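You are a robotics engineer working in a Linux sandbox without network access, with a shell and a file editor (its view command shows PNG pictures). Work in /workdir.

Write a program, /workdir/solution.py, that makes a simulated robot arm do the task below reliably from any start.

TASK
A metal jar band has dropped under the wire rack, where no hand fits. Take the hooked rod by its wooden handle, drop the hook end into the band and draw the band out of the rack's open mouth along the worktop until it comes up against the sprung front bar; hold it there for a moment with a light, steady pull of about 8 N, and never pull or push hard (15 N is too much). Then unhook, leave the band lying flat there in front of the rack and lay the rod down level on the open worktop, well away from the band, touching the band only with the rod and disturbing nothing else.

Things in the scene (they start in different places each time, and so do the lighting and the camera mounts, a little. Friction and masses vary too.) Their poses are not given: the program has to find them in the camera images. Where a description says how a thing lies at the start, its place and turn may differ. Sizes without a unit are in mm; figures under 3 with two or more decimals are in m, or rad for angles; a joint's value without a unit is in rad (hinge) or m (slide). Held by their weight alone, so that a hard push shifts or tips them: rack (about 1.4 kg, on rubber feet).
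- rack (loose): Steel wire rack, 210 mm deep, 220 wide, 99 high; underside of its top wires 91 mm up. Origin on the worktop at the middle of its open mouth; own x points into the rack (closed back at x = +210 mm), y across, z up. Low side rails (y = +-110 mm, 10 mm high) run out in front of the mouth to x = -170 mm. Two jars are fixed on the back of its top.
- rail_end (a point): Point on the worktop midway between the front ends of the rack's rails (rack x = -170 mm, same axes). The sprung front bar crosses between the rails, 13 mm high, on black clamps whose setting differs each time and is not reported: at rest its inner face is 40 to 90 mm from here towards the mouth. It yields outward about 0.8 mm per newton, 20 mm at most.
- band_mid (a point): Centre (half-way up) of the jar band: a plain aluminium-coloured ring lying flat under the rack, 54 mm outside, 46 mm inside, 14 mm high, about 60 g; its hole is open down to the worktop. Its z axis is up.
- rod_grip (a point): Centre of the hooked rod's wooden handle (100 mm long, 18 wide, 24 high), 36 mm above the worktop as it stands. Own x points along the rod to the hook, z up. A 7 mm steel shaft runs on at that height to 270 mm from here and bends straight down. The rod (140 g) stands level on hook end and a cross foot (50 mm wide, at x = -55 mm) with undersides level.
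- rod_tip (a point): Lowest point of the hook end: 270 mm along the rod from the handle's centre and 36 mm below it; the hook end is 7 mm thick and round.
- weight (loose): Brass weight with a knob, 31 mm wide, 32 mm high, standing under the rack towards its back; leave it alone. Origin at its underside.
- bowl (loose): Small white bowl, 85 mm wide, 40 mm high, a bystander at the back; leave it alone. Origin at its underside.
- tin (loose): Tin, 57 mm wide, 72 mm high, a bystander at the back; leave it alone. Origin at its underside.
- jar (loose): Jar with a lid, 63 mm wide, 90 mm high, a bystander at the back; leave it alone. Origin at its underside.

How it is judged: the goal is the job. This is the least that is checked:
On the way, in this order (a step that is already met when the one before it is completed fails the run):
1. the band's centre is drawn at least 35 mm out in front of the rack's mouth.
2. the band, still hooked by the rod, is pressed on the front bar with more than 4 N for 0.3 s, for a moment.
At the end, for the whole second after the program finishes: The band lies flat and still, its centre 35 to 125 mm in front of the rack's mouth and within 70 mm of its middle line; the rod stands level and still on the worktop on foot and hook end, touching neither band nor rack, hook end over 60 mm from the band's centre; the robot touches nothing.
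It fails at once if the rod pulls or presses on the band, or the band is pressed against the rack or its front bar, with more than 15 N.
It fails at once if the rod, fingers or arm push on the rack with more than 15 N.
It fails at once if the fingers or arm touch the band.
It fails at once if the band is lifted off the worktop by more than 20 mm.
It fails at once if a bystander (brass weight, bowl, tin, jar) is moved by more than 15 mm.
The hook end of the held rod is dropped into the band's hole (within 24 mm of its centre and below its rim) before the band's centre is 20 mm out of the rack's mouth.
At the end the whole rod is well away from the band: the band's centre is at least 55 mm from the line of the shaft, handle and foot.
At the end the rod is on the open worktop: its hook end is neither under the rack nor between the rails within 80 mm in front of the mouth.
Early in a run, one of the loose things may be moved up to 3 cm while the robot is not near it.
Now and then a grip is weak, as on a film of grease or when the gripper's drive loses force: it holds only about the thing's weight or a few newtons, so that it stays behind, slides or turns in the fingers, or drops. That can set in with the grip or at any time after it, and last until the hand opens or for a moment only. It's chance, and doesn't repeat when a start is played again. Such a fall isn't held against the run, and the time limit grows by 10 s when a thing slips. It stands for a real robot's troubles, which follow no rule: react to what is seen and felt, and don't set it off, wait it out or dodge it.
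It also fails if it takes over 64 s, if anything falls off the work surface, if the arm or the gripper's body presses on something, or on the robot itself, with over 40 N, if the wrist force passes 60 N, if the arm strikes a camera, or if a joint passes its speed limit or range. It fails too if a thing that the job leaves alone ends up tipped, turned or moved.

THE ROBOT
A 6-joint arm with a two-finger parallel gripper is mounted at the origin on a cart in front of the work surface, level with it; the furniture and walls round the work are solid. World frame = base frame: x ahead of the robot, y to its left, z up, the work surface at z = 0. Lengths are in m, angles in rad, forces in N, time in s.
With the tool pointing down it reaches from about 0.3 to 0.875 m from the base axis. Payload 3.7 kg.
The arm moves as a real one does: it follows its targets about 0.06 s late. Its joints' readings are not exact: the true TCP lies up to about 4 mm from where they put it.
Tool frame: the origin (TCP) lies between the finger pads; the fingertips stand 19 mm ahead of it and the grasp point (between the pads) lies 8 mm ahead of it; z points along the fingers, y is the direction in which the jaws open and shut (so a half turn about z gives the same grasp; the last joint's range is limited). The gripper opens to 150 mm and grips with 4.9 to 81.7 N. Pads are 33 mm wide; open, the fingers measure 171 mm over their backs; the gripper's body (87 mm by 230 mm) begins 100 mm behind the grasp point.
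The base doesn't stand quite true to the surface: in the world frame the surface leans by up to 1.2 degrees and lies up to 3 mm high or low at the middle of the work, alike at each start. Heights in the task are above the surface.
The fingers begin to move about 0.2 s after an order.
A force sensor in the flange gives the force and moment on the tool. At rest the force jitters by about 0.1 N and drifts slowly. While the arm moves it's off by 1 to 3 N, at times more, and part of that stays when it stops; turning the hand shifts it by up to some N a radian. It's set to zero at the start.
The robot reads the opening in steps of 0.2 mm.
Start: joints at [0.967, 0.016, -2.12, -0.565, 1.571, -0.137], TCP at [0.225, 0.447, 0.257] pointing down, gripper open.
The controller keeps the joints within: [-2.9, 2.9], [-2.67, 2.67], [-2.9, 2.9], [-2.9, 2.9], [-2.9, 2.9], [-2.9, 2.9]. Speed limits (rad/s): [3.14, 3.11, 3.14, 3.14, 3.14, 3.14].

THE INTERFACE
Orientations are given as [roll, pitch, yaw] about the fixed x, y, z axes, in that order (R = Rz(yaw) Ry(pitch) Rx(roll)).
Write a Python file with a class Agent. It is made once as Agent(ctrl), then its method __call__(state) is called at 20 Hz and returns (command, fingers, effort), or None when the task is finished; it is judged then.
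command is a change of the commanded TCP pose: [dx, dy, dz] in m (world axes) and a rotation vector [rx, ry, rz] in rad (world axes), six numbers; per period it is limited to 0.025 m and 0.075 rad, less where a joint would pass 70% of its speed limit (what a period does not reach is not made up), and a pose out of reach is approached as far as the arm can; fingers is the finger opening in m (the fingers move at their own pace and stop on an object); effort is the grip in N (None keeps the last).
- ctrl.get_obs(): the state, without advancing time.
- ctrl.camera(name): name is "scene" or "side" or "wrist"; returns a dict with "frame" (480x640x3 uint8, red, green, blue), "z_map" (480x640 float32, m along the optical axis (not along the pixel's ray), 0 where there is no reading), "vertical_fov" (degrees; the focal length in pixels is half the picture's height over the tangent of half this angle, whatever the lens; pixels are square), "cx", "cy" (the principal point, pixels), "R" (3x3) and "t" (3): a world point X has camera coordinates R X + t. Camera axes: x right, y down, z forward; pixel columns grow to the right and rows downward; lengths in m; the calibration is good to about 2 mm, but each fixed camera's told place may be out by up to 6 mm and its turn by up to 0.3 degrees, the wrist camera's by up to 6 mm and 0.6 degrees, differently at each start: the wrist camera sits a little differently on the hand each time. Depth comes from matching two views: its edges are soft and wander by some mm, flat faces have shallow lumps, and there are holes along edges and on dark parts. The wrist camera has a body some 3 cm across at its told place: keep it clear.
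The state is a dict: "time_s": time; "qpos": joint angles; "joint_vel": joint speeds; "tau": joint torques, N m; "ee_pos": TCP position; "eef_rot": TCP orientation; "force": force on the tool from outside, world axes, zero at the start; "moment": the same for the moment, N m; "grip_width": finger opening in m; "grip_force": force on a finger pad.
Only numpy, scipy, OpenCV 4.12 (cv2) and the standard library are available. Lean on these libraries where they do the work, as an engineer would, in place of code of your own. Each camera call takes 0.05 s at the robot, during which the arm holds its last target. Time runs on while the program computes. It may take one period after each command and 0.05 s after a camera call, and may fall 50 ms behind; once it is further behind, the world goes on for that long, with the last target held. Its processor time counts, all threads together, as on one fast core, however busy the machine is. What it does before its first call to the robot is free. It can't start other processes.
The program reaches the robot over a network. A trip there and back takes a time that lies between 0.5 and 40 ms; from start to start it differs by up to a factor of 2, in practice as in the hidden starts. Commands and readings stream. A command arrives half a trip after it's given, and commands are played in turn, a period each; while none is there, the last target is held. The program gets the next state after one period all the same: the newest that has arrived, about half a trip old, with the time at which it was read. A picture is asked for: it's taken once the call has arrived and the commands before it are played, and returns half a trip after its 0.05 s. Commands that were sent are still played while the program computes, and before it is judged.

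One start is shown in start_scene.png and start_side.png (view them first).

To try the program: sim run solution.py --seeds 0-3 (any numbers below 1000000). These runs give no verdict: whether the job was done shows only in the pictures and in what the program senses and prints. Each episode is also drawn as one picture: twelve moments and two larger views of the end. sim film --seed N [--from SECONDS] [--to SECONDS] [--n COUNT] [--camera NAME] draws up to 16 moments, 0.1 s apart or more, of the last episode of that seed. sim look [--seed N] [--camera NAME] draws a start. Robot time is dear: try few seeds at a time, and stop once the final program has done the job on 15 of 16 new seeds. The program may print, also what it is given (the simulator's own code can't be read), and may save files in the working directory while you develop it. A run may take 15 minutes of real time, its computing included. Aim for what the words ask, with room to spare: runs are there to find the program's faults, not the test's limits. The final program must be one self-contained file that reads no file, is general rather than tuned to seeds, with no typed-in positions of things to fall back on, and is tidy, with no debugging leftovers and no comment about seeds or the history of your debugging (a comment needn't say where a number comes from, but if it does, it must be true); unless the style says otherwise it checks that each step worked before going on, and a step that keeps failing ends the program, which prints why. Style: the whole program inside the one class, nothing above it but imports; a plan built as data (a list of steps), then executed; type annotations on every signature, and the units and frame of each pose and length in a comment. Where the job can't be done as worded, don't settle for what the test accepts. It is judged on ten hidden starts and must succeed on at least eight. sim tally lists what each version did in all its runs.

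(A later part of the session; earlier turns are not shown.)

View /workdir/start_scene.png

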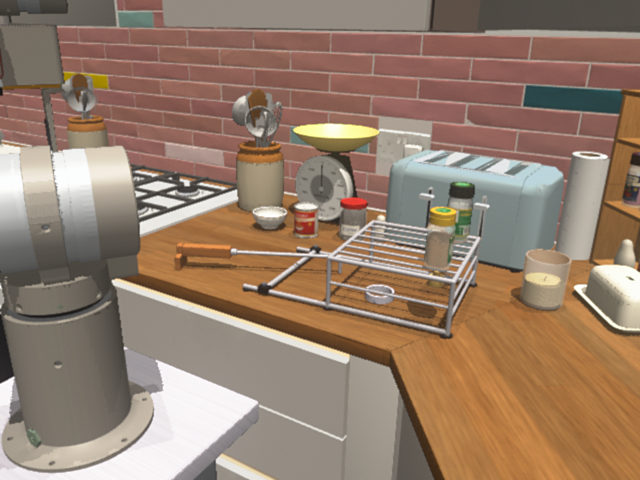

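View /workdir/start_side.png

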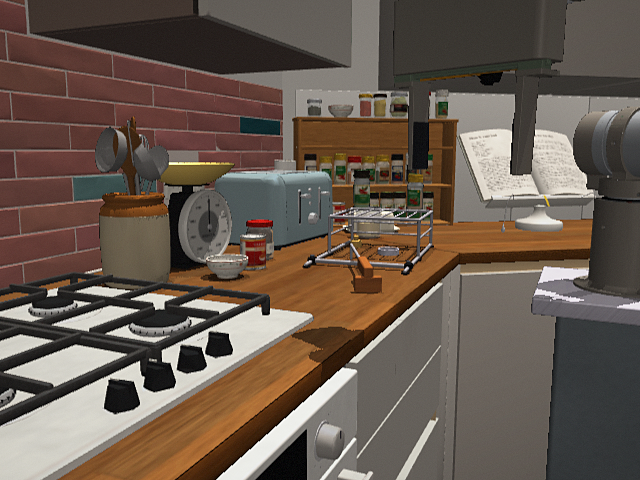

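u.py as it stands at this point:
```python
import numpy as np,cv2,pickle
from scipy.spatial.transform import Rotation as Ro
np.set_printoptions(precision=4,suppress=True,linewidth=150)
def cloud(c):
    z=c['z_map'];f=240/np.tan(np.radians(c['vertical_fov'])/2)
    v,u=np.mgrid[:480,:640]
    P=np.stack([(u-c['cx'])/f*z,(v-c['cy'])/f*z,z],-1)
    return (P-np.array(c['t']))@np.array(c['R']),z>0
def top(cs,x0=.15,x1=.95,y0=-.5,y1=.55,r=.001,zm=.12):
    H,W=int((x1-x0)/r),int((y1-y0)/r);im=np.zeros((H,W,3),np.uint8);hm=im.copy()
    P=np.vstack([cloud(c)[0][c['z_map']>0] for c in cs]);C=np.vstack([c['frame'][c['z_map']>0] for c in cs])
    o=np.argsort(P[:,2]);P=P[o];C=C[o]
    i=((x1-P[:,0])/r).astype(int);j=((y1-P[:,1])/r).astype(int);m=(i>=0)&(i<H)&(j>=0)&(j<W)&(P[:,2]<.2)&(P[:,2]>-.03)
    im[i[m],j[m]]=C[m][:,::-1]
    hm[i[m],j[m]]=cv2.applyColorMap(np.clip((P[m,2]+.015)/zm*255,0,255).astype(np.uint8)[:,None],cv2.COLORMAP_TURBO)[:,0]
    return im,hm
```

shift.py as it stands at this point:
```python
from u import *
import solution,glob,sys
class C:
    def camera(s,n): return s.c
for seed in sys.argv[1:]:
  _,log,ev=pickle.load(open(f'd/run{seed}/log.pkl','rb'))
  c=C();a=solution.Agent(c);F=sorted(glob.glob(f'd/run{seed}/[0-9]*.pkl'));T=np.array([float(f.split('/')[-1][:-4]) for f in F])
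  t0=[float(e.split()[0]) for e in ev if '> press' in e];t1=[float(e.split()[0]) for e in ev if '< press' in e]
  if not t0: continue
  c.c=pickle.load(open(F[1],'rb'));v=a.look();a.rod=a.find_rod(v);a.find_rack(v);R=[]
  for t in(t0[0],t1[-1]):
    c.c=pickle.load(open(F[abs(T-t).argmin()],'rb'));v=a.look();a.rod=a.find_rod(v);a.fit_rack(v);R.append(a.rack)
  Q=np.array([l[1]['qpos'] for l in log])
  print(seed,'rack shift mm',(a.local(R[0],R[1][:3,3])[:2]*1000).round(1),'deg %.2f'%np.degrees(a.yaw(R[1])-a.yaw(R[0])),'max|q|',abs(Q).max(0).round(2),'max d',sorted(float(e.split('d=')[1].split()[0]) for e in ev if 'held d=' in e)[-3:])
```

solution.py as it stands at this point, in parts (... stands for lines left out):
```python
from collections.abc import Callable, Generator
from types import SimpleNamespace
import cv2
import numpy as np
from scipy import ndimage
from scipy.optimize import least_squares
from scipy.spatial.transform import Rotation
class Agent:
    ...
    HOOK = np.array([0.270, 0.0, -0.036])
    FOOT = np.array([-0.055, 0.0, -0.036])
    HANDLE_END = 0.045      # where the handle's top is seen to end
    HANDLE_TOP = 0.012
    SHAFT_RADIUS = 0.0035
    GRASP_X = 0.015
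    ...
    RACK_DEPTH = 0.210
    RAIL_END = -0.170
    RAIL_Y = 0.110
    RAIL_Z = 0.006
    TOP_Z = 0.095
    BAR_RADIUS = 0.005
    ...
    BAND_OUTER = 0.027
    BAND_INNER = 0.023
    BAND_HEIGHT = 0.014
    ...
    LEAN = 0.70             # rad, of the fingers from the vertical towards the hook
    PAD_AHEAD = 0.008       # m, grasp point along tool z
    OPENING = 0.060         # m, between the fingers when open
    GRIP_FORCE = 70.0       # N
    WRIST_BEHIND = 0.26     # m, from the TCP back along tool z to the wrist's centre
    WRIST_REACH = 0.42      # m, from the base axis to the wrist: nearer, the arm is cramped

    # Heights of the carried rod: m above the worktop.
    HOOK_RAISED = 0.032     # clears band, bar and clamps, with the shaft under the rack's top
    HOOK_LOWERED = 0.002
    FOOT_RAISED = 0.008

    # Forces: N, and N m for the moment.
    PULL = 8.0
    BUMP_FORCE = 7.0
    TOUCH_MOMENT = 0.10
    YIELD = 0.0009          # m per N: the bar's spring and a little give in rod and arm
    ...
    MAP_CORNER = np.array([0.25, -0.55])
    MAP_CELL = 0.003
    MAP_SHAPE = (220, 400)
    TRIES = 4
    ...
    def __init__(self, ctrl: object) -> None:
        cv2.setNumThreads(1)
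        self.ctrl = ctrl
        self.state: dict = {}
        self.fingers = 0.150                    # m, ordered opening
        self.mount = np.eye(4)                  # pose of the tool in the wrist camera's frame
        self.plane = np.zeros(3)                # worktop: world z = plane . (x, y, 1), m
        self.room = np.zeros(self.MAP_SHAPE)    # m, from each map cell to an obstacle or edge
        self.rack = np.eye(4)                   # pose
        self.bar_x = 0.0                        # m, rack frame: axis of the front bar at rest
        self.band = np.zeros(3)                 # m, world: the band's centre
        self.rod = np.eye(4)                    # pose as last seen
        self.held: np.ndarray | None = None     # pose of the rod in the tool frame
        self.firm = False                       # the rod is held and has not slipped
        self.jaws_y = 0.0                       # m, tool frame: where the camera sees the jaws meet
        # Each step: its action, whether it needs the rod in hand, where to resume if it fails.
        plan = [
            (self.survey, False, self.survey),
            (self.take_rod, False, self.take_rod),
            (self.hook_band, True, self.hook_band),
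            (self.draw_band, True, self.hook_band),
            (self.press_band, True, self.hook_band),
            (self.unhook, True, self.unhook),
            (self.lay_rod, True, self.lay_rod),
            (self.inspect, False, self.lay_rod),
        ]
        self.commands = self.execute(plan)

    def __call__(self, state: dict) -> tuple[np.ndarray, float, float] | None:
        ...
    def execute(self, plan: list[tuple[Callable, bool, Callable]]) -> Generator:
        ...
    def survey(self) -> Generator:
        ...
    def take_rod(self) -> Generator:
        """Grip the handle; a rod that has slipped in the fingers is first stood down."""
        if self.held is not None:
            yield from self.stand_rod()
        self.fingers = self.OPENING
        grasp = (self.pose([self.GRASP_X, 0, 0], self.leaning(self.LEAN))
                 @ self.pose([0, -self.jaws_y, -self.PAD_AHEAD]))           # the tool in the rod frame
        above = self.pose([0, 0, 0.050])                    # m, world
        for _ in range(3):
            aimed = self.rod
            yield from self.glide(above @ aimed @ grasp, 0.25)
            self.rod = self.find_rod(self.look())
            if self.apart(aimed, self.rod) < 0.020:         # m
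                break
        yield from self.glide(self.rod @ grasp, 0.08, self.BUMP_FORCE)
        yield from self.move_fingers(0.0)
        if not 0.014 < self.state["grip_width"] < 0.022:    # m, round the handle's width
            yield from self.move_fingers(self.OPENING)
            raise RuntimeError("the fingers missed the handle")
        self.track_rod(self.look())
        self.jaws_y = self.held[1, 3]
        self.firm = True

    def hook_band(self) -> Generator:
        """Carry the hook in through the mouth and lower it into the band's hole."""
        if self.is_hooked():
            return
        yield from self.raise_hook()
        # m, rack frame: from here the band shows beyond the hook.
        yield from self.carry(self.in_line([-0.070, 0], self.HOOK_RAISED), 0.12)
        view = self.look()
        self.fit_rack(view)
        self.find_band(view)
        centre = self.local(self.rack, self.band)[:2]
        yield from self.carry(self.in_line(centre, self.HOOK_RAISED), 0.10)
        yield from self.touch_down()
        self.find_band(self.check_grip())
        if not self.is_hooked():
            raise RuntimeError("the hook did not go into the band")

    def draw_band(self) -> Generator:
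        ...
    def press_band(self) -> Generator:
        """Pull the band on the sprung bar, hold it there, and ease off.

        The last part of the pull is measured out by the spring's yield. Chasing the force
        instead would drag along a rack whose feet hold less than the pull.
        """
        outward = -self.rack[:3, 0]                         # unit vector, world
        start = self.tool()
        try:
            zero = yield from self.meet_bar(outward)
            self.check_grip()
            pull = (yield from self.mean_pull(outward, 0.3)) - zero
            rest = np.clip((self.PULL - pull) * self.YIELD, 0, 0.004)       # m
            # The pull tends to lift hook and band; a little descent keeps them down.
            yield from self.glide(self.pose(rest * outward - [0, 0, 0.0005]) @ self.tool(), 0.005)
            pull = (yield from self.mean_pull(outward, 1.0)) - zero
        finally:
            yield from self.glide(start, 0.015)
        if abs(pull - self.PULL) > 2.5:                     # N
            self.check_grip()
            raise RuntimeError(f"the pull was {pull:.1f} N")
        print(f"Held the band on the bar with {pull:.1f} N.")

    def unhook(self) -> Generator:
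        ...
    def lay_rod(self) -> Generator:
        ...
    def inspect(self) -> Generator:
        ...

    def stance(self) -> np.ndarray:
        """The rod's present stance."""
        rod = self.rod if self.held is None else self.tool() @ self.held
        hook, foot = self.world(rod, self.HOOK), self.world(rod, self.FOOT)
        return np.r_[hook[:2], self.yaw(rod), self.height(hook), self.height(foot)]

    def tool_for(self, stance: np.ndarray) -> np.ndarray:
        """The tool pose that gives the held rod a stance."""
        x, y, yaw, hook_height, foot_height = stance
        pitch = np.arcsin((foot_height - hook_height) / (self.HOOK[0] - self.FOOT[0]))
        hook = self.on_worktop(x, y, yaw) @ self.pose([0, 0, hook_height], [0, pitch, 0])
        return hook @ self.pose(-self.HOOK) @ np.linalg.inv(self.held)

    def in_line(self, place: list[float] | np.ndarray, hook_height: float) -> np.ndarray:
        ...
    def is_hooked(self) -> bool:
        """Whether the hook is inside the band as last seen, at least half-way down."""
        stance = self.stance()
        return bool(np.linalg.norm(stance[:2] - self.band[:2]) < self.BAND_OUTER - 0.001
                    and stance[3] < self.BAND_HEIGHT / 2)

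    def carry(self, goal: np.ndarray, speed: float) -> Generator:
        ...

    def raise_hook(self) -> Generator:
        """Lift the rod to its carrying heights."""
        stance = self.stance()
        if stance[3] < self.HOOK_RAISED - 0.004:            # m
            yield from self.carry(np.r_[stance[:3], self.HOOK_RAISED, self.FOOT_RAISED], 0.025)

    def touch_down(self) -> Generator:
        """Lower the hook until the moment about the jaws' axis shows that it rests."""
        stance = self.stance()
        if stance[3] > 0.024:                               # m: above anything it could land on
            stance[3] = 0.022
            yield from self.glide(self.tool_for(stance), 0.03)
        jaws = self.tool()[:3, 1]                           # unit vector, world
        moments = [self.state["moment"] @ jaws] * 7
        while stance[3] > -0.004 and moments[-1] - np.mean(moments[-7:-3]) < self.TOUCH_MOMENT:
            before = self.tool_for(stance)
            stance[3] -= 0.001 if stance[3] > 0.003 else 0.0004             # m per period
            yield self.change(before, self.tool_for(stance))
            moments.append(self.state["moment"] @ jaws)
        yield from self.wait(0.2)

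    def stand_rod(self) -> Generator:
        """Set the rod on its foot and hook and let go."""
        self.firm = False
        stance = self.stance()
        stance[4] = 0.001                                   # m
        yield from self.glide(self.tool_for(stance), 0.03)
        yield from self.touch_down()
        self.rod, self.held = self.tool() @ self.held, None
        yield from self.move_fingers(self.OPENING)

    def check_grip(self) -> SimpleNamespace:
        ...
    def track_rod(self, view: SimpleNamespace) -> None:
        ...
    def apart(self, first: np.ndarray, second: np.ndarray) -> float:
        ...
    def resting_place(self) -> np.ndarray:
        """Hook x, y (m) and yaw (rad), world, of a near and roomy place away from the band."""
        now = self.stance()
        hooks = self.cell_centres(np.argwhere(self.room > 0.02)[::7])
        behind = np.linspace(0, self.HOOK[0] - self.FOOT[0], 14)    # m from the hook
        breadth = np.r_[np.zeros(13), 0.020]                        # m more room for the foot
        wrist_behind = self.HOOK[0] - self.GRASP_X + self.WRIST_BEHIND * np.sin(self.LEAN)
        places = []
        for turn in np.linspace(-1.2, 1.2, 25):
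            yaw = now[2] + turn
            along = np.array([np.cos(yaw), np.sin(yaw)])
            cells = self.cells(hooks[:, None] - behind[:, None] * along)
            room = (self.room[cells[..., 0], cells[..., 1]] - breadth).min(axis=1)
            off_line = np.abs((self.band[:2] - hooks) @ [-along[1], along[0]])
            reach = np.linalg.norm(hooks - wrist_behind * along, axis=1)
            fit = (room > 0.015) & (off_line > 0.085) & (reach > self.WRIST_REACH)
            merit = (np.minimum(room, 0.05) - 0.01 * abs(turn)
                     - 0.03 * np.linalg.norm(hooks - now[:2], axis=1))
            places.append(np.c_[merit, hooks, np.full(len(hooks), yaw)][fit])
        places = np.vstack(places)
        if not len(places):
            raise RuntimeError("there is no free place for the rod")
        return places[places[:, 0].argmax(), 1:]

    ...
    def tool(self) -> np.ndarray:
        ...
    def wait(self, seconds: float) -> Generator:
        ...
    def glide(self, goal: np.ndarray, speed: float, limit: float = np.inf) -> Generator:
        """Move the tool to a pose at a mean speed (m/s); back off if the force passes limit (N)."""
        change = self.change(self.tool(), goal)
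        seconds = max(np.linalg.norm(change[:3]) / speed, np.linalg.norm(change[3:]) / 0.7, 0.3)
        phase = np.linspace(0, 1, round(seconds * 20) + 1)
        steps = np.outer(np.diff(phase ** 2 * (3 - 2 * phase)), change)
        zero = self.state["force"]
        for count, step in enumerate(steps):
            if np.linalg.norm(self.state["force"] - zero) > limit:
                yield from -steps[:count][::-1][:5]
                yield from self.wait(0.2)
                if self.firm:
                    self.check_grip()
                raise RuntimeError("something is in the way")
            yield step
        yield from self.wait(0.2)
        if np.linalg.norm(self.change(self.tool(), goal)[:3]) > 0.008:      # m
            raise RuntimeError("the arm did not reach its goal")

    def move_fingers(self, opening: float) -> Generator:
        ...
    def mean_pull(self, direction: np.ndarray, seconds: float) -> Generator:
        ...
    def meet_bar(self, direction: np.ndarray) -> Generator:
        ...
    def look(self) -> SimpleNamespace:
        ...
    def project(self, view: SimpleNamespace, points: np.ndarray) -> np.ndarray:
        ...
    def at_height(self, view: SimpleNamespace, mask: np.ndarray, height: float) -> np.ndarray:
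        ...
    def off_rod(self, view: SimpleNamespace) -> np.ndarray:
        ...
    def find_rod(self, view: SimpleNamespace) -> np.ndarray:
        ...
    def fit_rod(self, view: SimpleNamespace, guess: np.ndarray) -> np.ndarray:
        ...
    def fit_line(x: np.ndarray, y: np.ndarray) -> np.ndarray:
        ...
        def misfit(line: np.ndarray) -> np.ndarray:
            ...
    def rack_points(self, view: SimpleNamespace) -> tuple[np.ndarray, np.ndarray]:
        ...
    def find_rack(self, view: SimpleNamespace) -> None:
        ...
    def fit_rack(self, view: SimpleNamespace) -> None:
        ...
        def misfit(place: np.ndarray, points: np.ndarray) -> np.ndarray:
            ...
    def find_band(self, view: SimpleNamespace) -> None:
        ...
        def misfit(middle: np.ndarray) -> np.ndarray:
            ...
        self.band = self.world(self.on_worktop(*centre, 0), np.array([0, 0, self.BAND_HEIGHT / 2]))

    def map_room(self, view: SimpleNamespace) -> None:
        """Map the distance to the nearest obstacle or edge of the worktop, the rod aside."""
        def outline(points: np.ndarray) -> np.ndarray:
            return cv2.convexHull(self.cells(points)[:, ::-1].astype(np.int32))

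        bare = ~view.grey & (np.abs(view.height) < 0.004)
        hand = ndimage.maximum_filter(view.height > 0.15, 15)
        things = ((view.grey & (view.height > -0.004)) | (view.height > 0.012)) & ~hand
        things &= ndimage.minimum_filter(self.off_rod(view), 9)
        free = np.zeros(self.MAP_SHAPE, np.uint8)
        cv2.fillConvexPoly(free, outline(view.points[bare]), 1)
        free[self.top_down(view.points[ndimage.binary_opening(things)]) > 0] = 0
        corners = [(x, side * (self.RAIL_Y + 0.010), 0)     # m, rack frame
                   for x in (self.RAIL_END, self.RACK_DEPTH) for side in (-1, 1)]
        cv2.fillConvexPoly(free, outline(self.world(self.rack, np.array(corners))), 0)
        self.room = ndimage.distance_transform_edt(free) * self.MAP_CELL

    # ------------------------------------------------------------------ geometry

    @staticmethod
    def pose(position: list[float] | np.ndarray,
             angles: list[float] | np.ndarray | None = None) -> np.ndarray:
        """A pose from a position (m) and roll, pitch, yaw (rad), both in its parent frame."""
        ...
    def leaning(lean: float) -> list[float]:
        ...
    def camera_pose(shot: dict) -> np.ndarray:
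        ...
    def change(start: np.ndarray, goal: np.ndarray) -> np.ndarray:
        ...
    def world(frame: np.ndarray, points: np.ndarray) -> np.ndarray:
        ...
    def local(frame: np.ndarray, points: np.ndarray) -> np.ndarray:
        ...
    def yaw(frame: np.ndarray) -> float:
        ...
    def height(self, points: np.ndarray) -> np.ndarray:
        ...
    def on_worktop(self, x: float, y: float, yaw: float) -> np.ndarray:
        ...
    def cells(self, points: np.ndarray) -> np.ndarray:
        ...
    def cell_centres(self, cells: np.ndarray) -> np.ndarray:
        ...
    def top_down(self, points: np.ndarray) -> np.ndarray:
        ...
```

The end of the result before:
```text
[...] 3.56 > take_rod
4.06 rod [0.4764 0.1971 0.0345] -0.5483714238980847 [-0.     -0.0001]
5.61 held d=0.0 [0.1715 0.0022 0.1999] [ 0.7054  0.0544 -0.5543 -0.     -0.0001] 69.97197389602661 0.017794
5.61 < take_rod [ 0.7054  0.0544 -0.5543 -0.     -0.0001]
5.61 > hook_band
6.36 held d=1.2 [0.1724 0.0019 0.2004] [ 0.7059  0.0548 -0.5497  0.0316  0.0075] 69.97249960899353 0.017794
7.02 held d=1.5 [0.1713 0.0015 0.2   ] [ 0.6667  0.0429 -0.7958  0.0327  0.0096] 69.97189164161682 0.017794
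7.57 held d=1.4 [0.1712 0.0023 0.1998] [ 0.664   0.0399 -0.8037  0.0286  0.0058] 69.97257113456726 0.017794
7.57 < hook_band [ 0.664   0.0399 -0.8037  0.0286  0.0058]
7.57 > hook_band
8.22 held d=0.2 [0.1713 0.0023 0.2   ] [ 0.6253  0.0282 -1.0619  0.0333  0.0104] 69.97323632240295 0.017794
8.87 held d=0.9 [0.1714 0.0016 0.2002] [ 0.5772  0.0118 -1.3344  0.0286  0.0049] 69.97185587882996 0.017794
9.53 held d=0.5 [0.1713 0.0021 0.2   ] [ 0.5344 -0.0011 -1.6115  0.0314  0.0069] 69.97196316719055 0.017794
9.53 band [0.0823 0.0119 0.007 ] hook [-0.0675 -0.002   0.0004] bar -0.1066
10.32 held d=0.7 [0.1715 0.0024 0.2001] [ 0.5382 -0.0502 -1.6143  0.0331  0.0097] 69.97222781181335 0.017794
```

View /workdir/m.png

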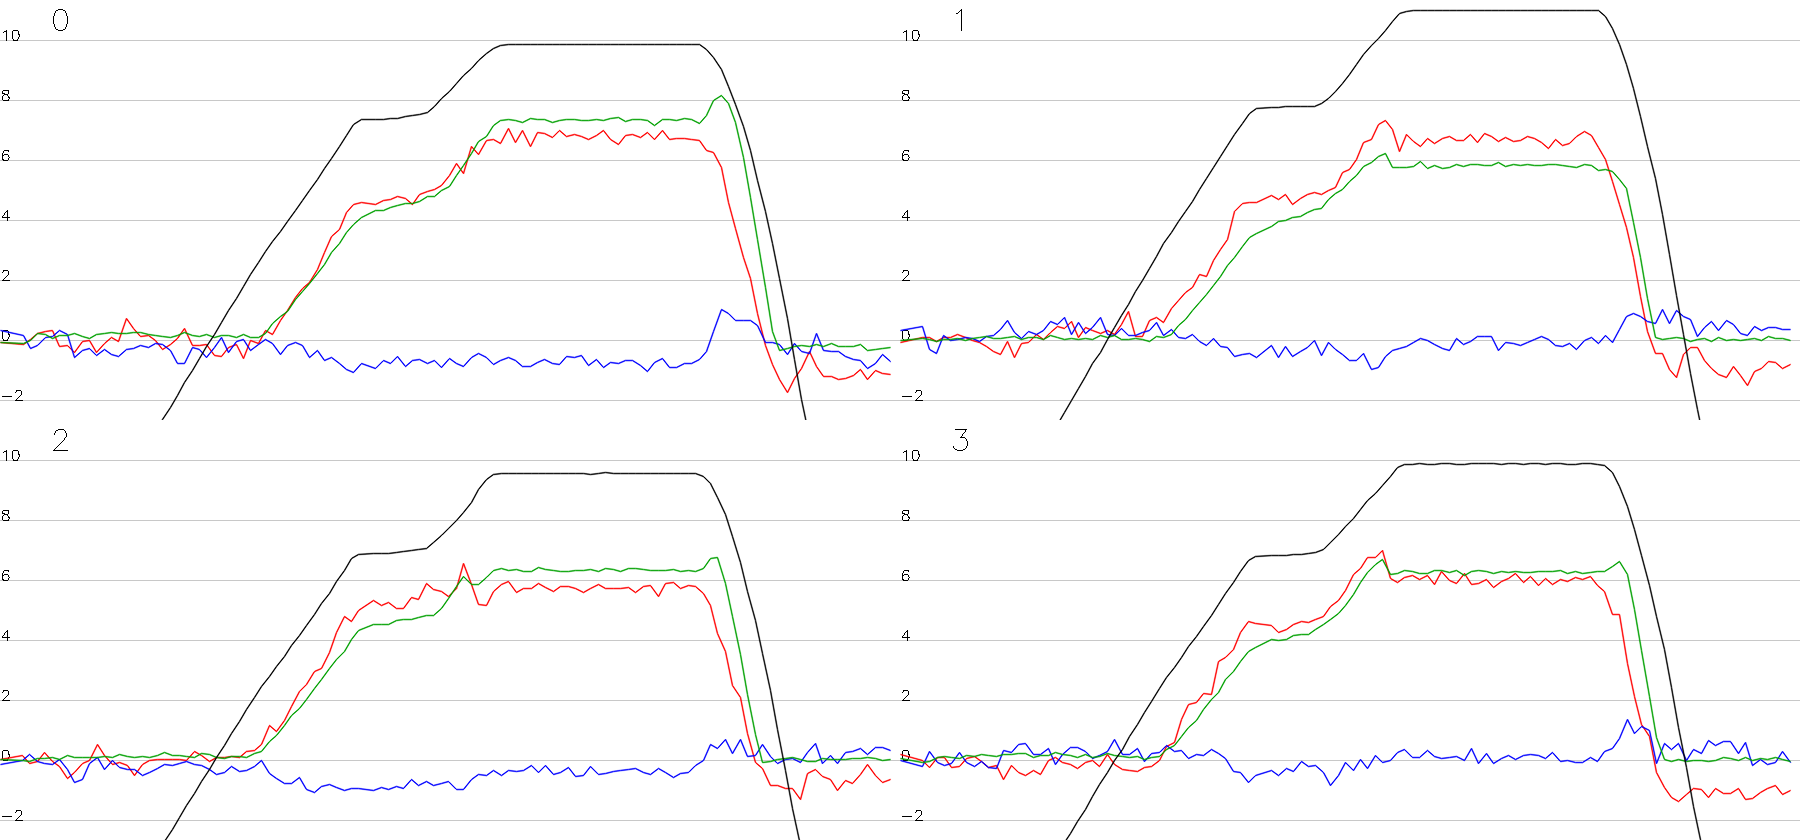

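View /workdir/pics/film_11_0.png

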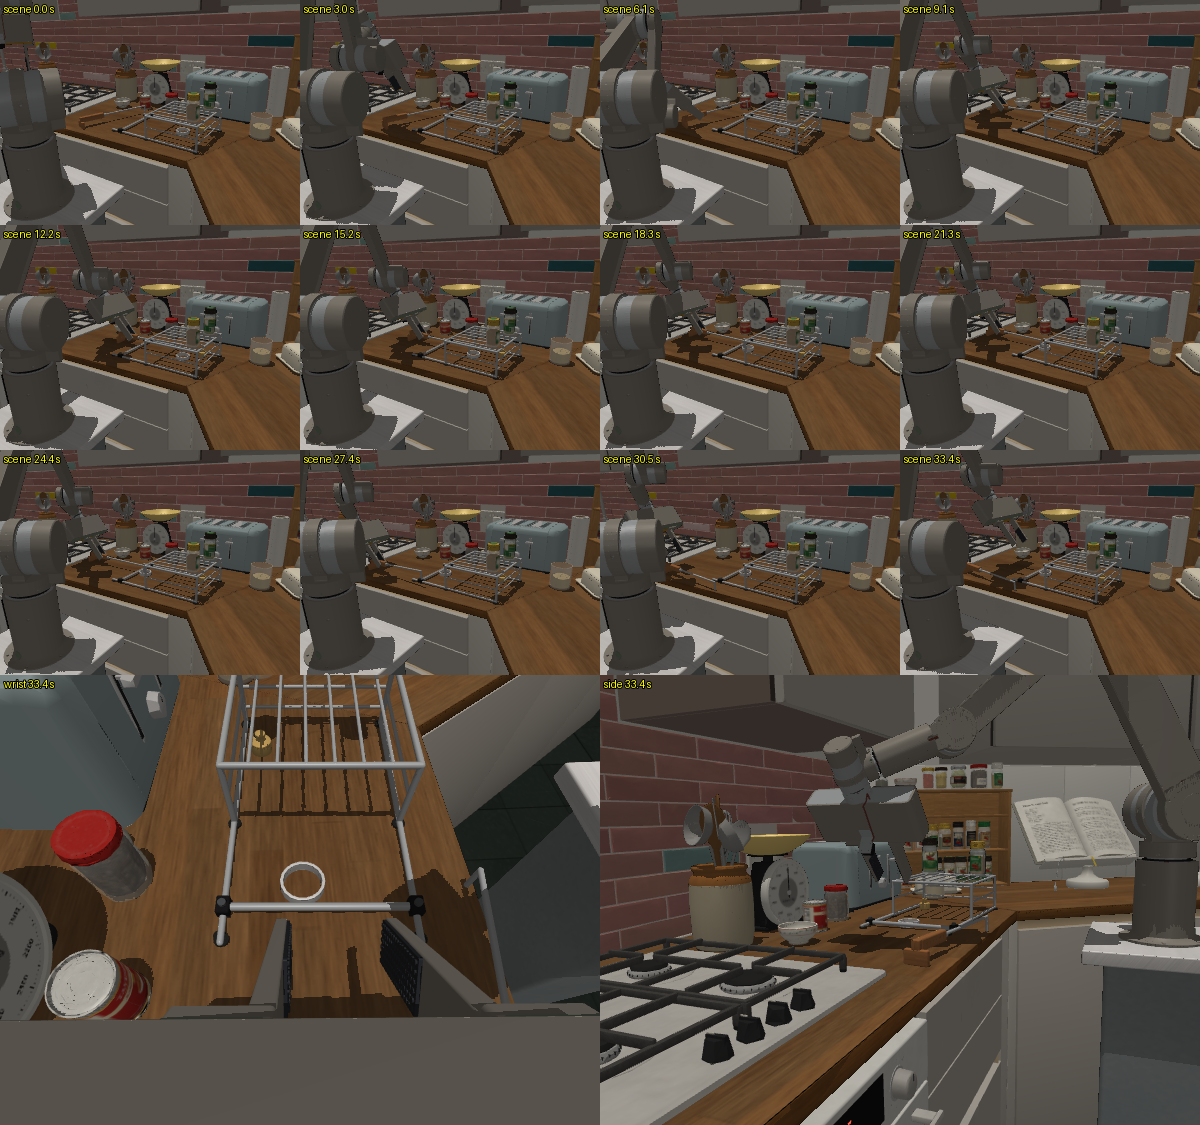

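```bash
cd /workdir; sim film --seed 0 --from 6.3 --to 7.5 --n 4 --camera side; python3 -c "
from u import *
for s in (0,2):
  _,log,ev=pickle.load(open(f'd/run{s}/log.pkl','rb'))
  F=np.array([l[1]['force'] for l in log])
  for i in range(4,len(F)):
    if np.linalg.norm(F[i]-F[i-4])>5: print(s,log[i][0],'%.2f'%log[i][1]['time_s'],(F[i]-F[i-4]).round(1),log[i][3])
"
cat > ik.py <<'E'
from u import *
from scipy.optimize import least_squares
import solution
A,X,E=pickle.load(open('d/kin.pkl','rb'));a=solution.Agent(None)
def fk(q):
    r=Ro.identity();p=np.zeros(3)
    for i in range(6): r=r*Ro.from_rotvec(A[i]*q[i]);p=p+r.apply(X[i])
    return p,r*E
def ik(T):
    f=lambda q:(lambda p,r:np.r_[p-T[:3,3],.3*(r*Ro.from_matrix(T[:3,:3]).inv()).as_rotvec()])(*fk(q))
    return least_squares(f,[.5,.8,-2.3,-1.6,1.1,1.]).x
if __name__=='__main__':
 for x,y,w in [(.455,.22,-.43),(.43,.17,-.42),(.44,.32,-.5),(.48,.31,-.76),(.5,.2,-.76),(.53,.25,-.87),(.51,.32,-.97),(.45,.2,-1)]:
  for lean in(.27,.77):
    T=a.pose([x,y,.045],[0,0,w])@a.pose([.015,0,0],a.leaning(lean))@a.pose([0,0,-.008]);wr=T[:3,3]-.258*T[:3,2]
    print(x,y,w,lean,ik(T).round(2),'r %.3f'%np.hypot(*wr[:2]),'outward lean %.2f'%np.arctan2(T[:2,2]@wr[:2]/np.hypot(*wr[:2]),-T[2,2]))
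E
python3 ik.py
```

```bash
cd /workdir; cp $(ls -t pics/part* | head -1) m.png
```

View /workdir/m.png

```text
picture: /workdir/pics/part_1_0.png
0 survey 0.85 [ 2.7 -4.4  0.2] [ 0.27   0.     0.    -0.036 -0.036]
0 take_rod 3.02 [-1.3 -3.9  3.1] [ 0.6974  0.1225 -0.4402 -0.0005 -0.0011]
0 hook_band 7.28 [-2.9 -3.5  3.7] [ 0.6533  0.0742 -0.7561  0.0244  0.0007]
0 hook_band 7.33 [-0.5 -2.2  4.5] [ 0.6487  0.0698 -0.7958  0.0251  0.0006]
0 hook_band 7.47 [ 2.1  2.8 -4. ] [ 0.6333  0.0624 -0.93    0.0285  0.0046]
0 hook_band 7.53 [ 0.7  1.7 -5. ] [ 0.6284  0.0609 -0.9701  0.0297  0.0059]
0 stand_rod 28.17 [-1.7 -2.1 16.3] [ 0.3654  0.0473 -1.7265  0.0318  0.0008]
0 stand_rod 28.22 [-3.6 -4.  18.5] [ 0.3665  0.0474 -1.7247  0.0323  0.0006]
0 stand_rod 28.27 [-2.4 -2.6 13.3] [ 0.3667  0.0477 -1.7251  0.0324  0.0008]
0 stand_rod 28.32 [-1.8 -3.  13.5] [ 0.3667  0.0477 -1.7252  0.0324  0.0009]
0 touch_down 28.67 [ 3.6  2.3 -4. ] [ 0.3671  0.0482 -1.7243  0.0234  0.0008]
0 touch_down 28.72 [ 3.3  3.4 -4.2] [ 0.3669  0.0482 -1.7248  0.0224  0.0008]
0 stand_rod 29.37 [ -0.3   2.7 -10. ] [ 0.3669  0.0483 -1.7244  0.0212  0.0007]
0 stand_rod 29.42 [-0.5  2.3 -9.9] [ 0.3669  0.0483 -1.7244  0.0212  0.0007]
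0 stand_rod 29.47 [ -0.6   2.6 -10.7] [ 0.3669  0.0483 -1.7244  0.0212  0.0007]
0 stand_rod 29.52 [ -0.9   2.6 -10.9] [ 0.3669  0.0483 -1.7244  0.0212  0.0007]
2 hook_band 6.82 [2.5 5.1 2.6] [ 0.6705  0.0429 -0.784   0.0339  0.0098]
2 hook_band 6.87 [2.  3.2 3.3] [ 0.6701  0.0445 -0.7956  0.0371  0.0127]
2 hook_band 7.22 [-3.4 -3.3  7. ] [ 0.6543  0.0324 -0.8449  0.0235  0.0008]
2 hook_band 7.27 [ 0.2  1.5 -5.2] [ 0.6531  0.0329 -0.8708  0.0267  0.0038]
2 hook_band 7.32 [1.5 3.2 4. ] [ 0.6657  0.0431 -0.84    0.0375  0.0141]
2 hook_band 7.42 [ 1.9  0.8 -8.7] [ 0.6655  0.0411 -0.8005  0.0318  0.0086]
2 hook_band 7.52 [-1.6 -3.5 -6.5] [ 0.6633  0.0393 -0.7971  0.0269  0.0044]
2 stand_rod 27.68 [-0.1 -1.6  6.3] [ 0.3669  0.0543 -1.7035  0.0309  0.0009]
2 stand_rod 27.73 [-1.8 -1.8 14.9] [ 0.368   0.0543 -1.7016  0.0313  0.0005]
2 stand_rod 27.77 [-0.9 -0.9 11. ] [ 0.3684  0.0547 -1.7016  0.0314  0.0007]
2 stand_rod 27.82 [-1.  -1.4 10.9] [ 0.3683  0.0547 -1.7017  0.0314  0.0007]
2 touch_down 27.93 [ 1.3  0.8 -4.9] [ 0.3683  0.0547 -1.7017  0.0314  0.0007]
2 stand_rod 28.88 [-0.1  1.7 -7.3] [ 0.3683  0.0554 -1.7006  0.0212  0.0006]
2 stand_rod 28.93 [-0.5  1.6 -7.5] [ 0.3683  0.0554 -1.7006  0.0212  0.0006]
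2 stand_rod 28.98 [-0.3  1.3 -7.3] [ 0.3683  0.0554 -1.7006  0.0212  0.0006]
2 stand_rod 29.02 [-0.8  1.2 -7.4] [ 0.3683  0.0554 -1.7006  0.0212  0.0006]
0.455 0.22 -0.43 0.27 [ 0.4   0.71 -2.47 -1.8   1.37  0.81] r 0.472 outward lean 0.15
0.455 0.22 -0.43 0.77 [ 0.61  1.21 -2.47 -2.56  0.93  0.88] r 0.418 outward lean 0.34
0.43 0.17 -0.42 0.27 [ 0.31  0.76 -2.61 -2.    1.39  0.71] r 0.425 outward lean 0.17
0.43 0.17 -0.42 0.77 [ 0.53  1.37 -2.57 -2.88  0.97  0.79] r 0.364 outward lean 0.39
0.44 0.32 -0.5 0.27 [ 0.59  0.68 -2.32 -1.56  1.33  1.08] r 0.523 outward lean 0.09
0.44 0.32 -0.5 0.77 [ 0.81  0.98 -2.35 -2.01  0.83  1.21] r 0.496 outward lean 0.12
0.48 0.31 -0.76 0.27 [ 0.55  0.67 -2.2  -1.37  1.31  1.3 ] r 0.561 outward lean 0.04
0.48 0.31 -0.76 0.77 [ 0.75  0.85 -2.21 -1.54  0.8   1.49] r 0.557 outward lean -0.06
0.5 0.2 -0.76 0.27 [ 0.35  0.68 -2.34 -1.56  1.33  1.09] r 0.518 outward lean 0.09
0.5 0.2 -0.76 0.77 [ 0.56  0.98 -2.36 -2.    0.83  1.23] r 0.492 outward lean 0.11
0.53 0.25 -0.87 0.27 [ 0.42  0.68 -2.16 -1.35  1.31  1.28] r 0.574 outward lean 0.05
0.53 0.25 -0.87 0.77 [ 0.61  0.87 -2.17 -1.55  0.8   1.45] r 0.567 outward lean -0.03
0.51 0.32 -0.97 0.27 [ 0.54  0.68 -2.07 -1.19  1.3   1.51] r 0.602 outward lean -0.01
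0.51 0.32 -0.97 0.77 [ 0.73  0.78 -2.01 -1.1   0.81  1.75] r 0.619 outward lean -0.22
0.45 0.2 -1 0.27 [ 0.39  0.61 -2.43 -1.52  1.31  1.38] r 0.487 outward lean 0.01
0.45 0.2 -1 0.77 [ 0.63  0.77 -2.4  -1.55  0.8   1.65] r 0.496 outward lean -0.18
```

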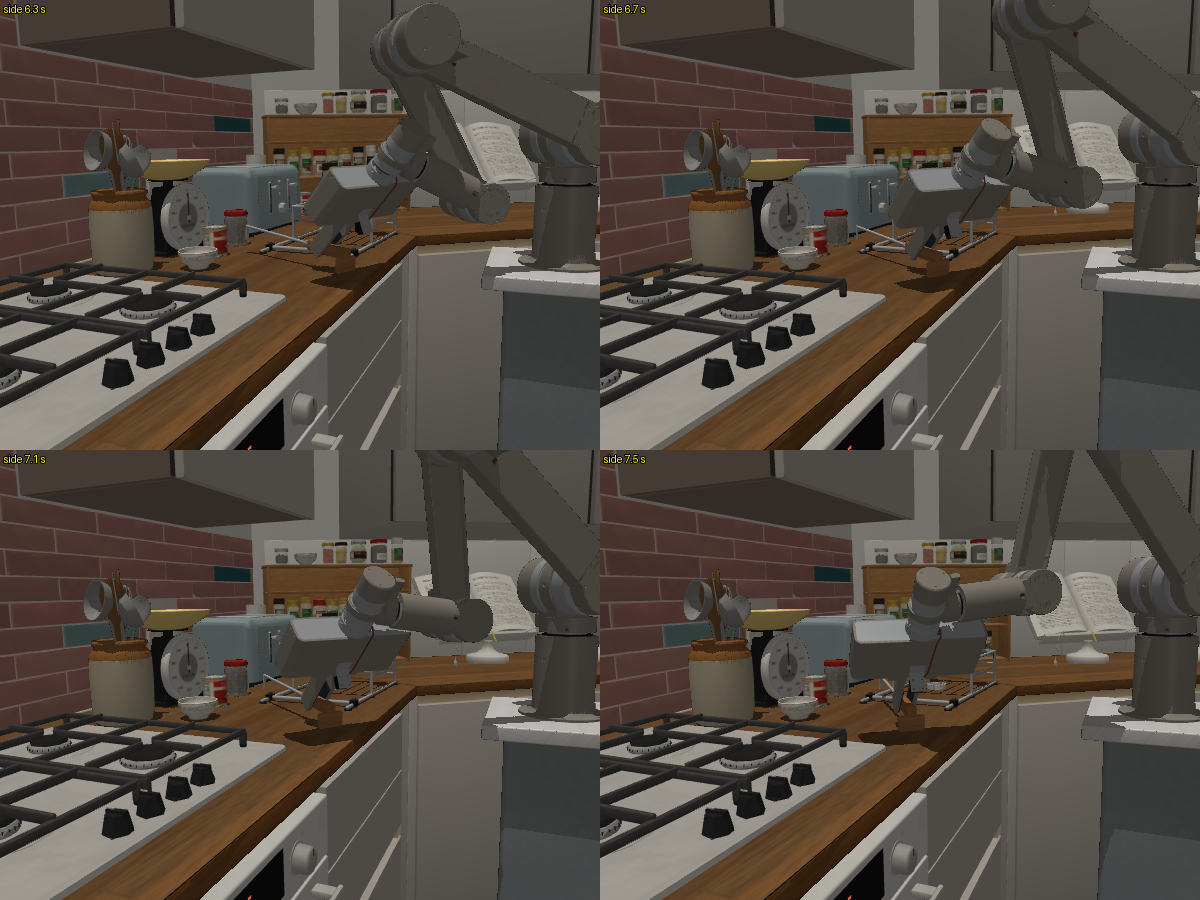

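```bash
cd /workdir; cat > ed.py <<'E'
s=open('solution.py').read()
def rep(a,b):
    global s
    assert s.count(a)==1,a
    s=s.replace(a,b)
def span(a,b,new):
    global s
    i=s.index(a);j=s.index(b,i);s=s[:i]+new+s[j:]
def save(): open('solution.py','w').write(s)
E
python3 - <<'E'
from ed import *
rep('''    PAD_AHEAD''' + " = 0.008",'''    LEAN_CRAMPED = 0.35     # rad, the same where the full lean would cramp the arm
    PAD_AHEAD = 0.008''')
rep("FOOT_RAISED = 0.008","FOOT_RAISED = 0.010")
rep('''            (self.hook_band, True, self.hook_band),
''','''            (self.swing_rod, True, self.swing_rod),
            (self.hook_band, True, self.swing_rod),
''')
span("        grasp = (self.pose([self.GRASP_X","        above =","")
rep('''            aimed = self.rod
            yield from self.glide(above @ aimed @ grasp, 0.25)
''','''            aimed = self.rod
            yield from self.glide(above @ self.choose_grasp(), 0.25)
''')
rep("self.glide(self.rod @ grasp, 0.08,","self.glide(self.choose_grasp(), 0.08,")
rep('''    def hook_band(''','''    def swing_rod(self) -> Generator:
        """If the rod could not be taken at the full lean, swing it round and take it again."""
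        if self.lean == self.LEAN:
            return
        yield from self.raise_hook()
        # m, rack frame: between the front bar and the mouth.
        yield from self.carry(self.in_line([self.bar_x / 2, 0], self.HOOK_RAISED), 0.12)
        yield from self.take_rod()

    def hook_band(''')
rep('''    def tool_for(''','''    def is_roomy(self, hooks: np.ndarray, yaw: float) -> np.ndarray:
        """Whether the arm has room for the full lean, for hook x, y (m) and yaw (rad), world."""
        behind = self.HOOK[0] - self.GRASP_X + self.WRIST_BEHIND * np.sin(self.LEAN)
        wrists = hooks - behind * np.array([np.cos(yaw), np.sin(yaw)])
        return np.linalg.norm(wrists, axis=-1) > self.WRIST_REACH

    def choose_grasp(self) -> np.ndarray:
        """Choose the lean for the standing rod and return the tool pose that grips it."""
        stance = self.stance()
        self.lean = self.LEAN if self.is_roomy(stance[:2], stance[2]) else self.LEAN_CRAMPED
        return (self.rod @ self.pose([self.GRASP_X, 0, 0], self.leaning(self.lean))
                @ self.pose([0, -self.jaws_y, -self.PAD_AHEAD]))

    def tool_for(''')
rep('''        wrist_behind = self.HOOK[0] - self.GRASP_X + self.WRIST_BEHIND * np.sin(self.LEAN)
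''','')
rep('''            reach = np.linalg.norm(hooks - wrist_behind * along, axis=1)
''','')
rep("(reach > self.WRIST_REACH)","self.is_roomy(hooks, yaw)")
rep('''        self.jaws_y = 0.0 ''','''        self.lean = self.LEAN                   # rad, of the present grasp
        self.jaws_y = 0.0 ''')
rep('''        seconds = max(np.linalg.norm(change[:3]) / speed, np.linalg.norm(change[3:]) / 0.7, 0.3)
''','''        rate = 0.5 if self.held is None else 0.3            # rad/s
        seconds = max(np.linalg.norm(change[:3]) / speed, np.linalg.norm(change[3:]) / rate, 0.3)
''')
span("        stance = self.stance()\n        if stance[3] > 0.024:","        jaws =",'''        stance = self.stance()
        stance[3:] = min(stance[3], 0.022), foot_height     # m: above whatever it could land on
        yield from self.glide(self.tool_for(stance), 0.02)
''')
rep('''def touch_down(self) -> Generator:
        """Lower the hook until the moment about the jaws' axis shows that it rests."""''','''def touch_down(self, foot_height: float) -> Generator:
        """With the foot at a height (m), lower the hook until the moment shows that it rests."""''')
rep('''        stance = self.stance()
        stance[4] = 0.001                                   # m
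        yield from self.glide(self.tool_for(stance), 0.03)
        yield from self.touch_down()
''','''        yield from self.touch_down(0.003)                   # m: the foot settles as the pads part
''')
rep("self.touch_down()","self.touch_down(self.FOOT_RAISED)")
span("            rest = np.clip((self.PULL","        finally:",'''            for _ in range(2):
                lacking = np.clip(self.PULL - pull, 0, 4)   # N
                # The pull tends to lift hook and band; a little descent keeps them down.
                shift = lacking * self.YIELD * (outward - [0, 0, 0.15])     # m, world
                yield from self.glide(self.pose(shift) @ self.tool(), 0.004)
                pull = (yield from self.mean_pull(outward, 0.2)) - zero
                if not 0.3 < self.PULL - pull < 0.35 * lacking:             # there, or rack sliding
                    break
            pull = (yield from self.mean_pull(outward, 0.8)) - zero
''')
rep("if abs(pull - self.PULL) > 2.5:                     # N","if not 4.5 < pull < 11:                             # N")
span("        def outline(","        self.room = ndimage",'''        bare = ~view.grey & (np.abs(view.height) < 0.004)
        rod = ndimage.maximum_filter(~self.off_rod(view), 9)
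        hand = ndimage.maximum_filter(view.height > 0.15, 15)
        things = ((view.grey & (view.height > -0.004)) | (view.height > 0.012)) & ~hand & ~rod
        # Closing the bare wood over fills in what the rod hides.
        disc = cv2.getStructuringElement(cv2.MORPH_ELLIPSE, (27, 27))
        free = cv2.morphologyEx(self.top_down(view.points[bare]), cv2.MORPH_CLOSE, disc)
        free[self.top_down(view.points[ndimage.binary_opening(things)]) > 0] = 0
        corners = [(x, side * (self.RAIL_Y + 0.010), 0)     # m, rack frame
                   for x in (self.RAIL_END - 0.010, self.RACK_DEPTH) for side in (-1, 1)]
        outline = self.cells(self.world(self.rack, np.array(corners)))[:, ::-1].astype(np.int32)
        cv2.fillConvexPoly(free, cv2.convexHull(outline), 0)
''')
save()
E
sed -i 's/take_rod hook_band/take_rod swing_rod hook_band/' wrap.txt
cat > t4.py <<'E'
from u import *
import solution,glob,sys,time
class C:
    def camera(s,n): return s.c
ims=[]
for seed in sys.argv[1:]:
    c=C();a=solution.Agent(c);F=sorted(glob.glob(f'd/run{seed}/[0-9]*.pkl'))
    c.c=pickle.load(open(F[1],'rb'));v=a.look();a.rod=a.find_rod(v);a.find_rack(v);a.map_room(v)
    a.band=a.world(a.rack,np.array([a.bar_x+.032,0,0]));a.rod=a.rack@a.pose([a.bar_x+.032-.27,0,.036]);r=a.resting_place()
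    im=c.c['frame'][...,::-1].copy();cl=a.cells(a.at_height(v,np.ones((480,640),bool),0));im[...,1]=np.where(a.room[cl[:,0],cl[:,1]].reshape(480,640)>.001,200,im[...,1])
    p=a.project(v,a.world(a.on_worktop(*r),np.array([[0,0,0],[-.325,0,0]]))).astype(int);cv2.line(im,p[0],p[1],(0,0,255),3);ims.append(im[:380]);print(r)
while len(ims)%3: ims.append(ims[0]*0)
cv2.imwrite('m.png',np.vstack([np.hstack(ims[i:i+3]) for i in range(0,len(ims),3)]))
E
python3 t4.py 0 1 2 3
```

View /workdir/m.png

```text
[ 0.6625  0.1655 -0.7267]
[ 0.6835  0.0095 -1.2925]
[ 0.4165  0.1655 -2.5087]
[ 0.6985  0.0575 -1.2265]
```

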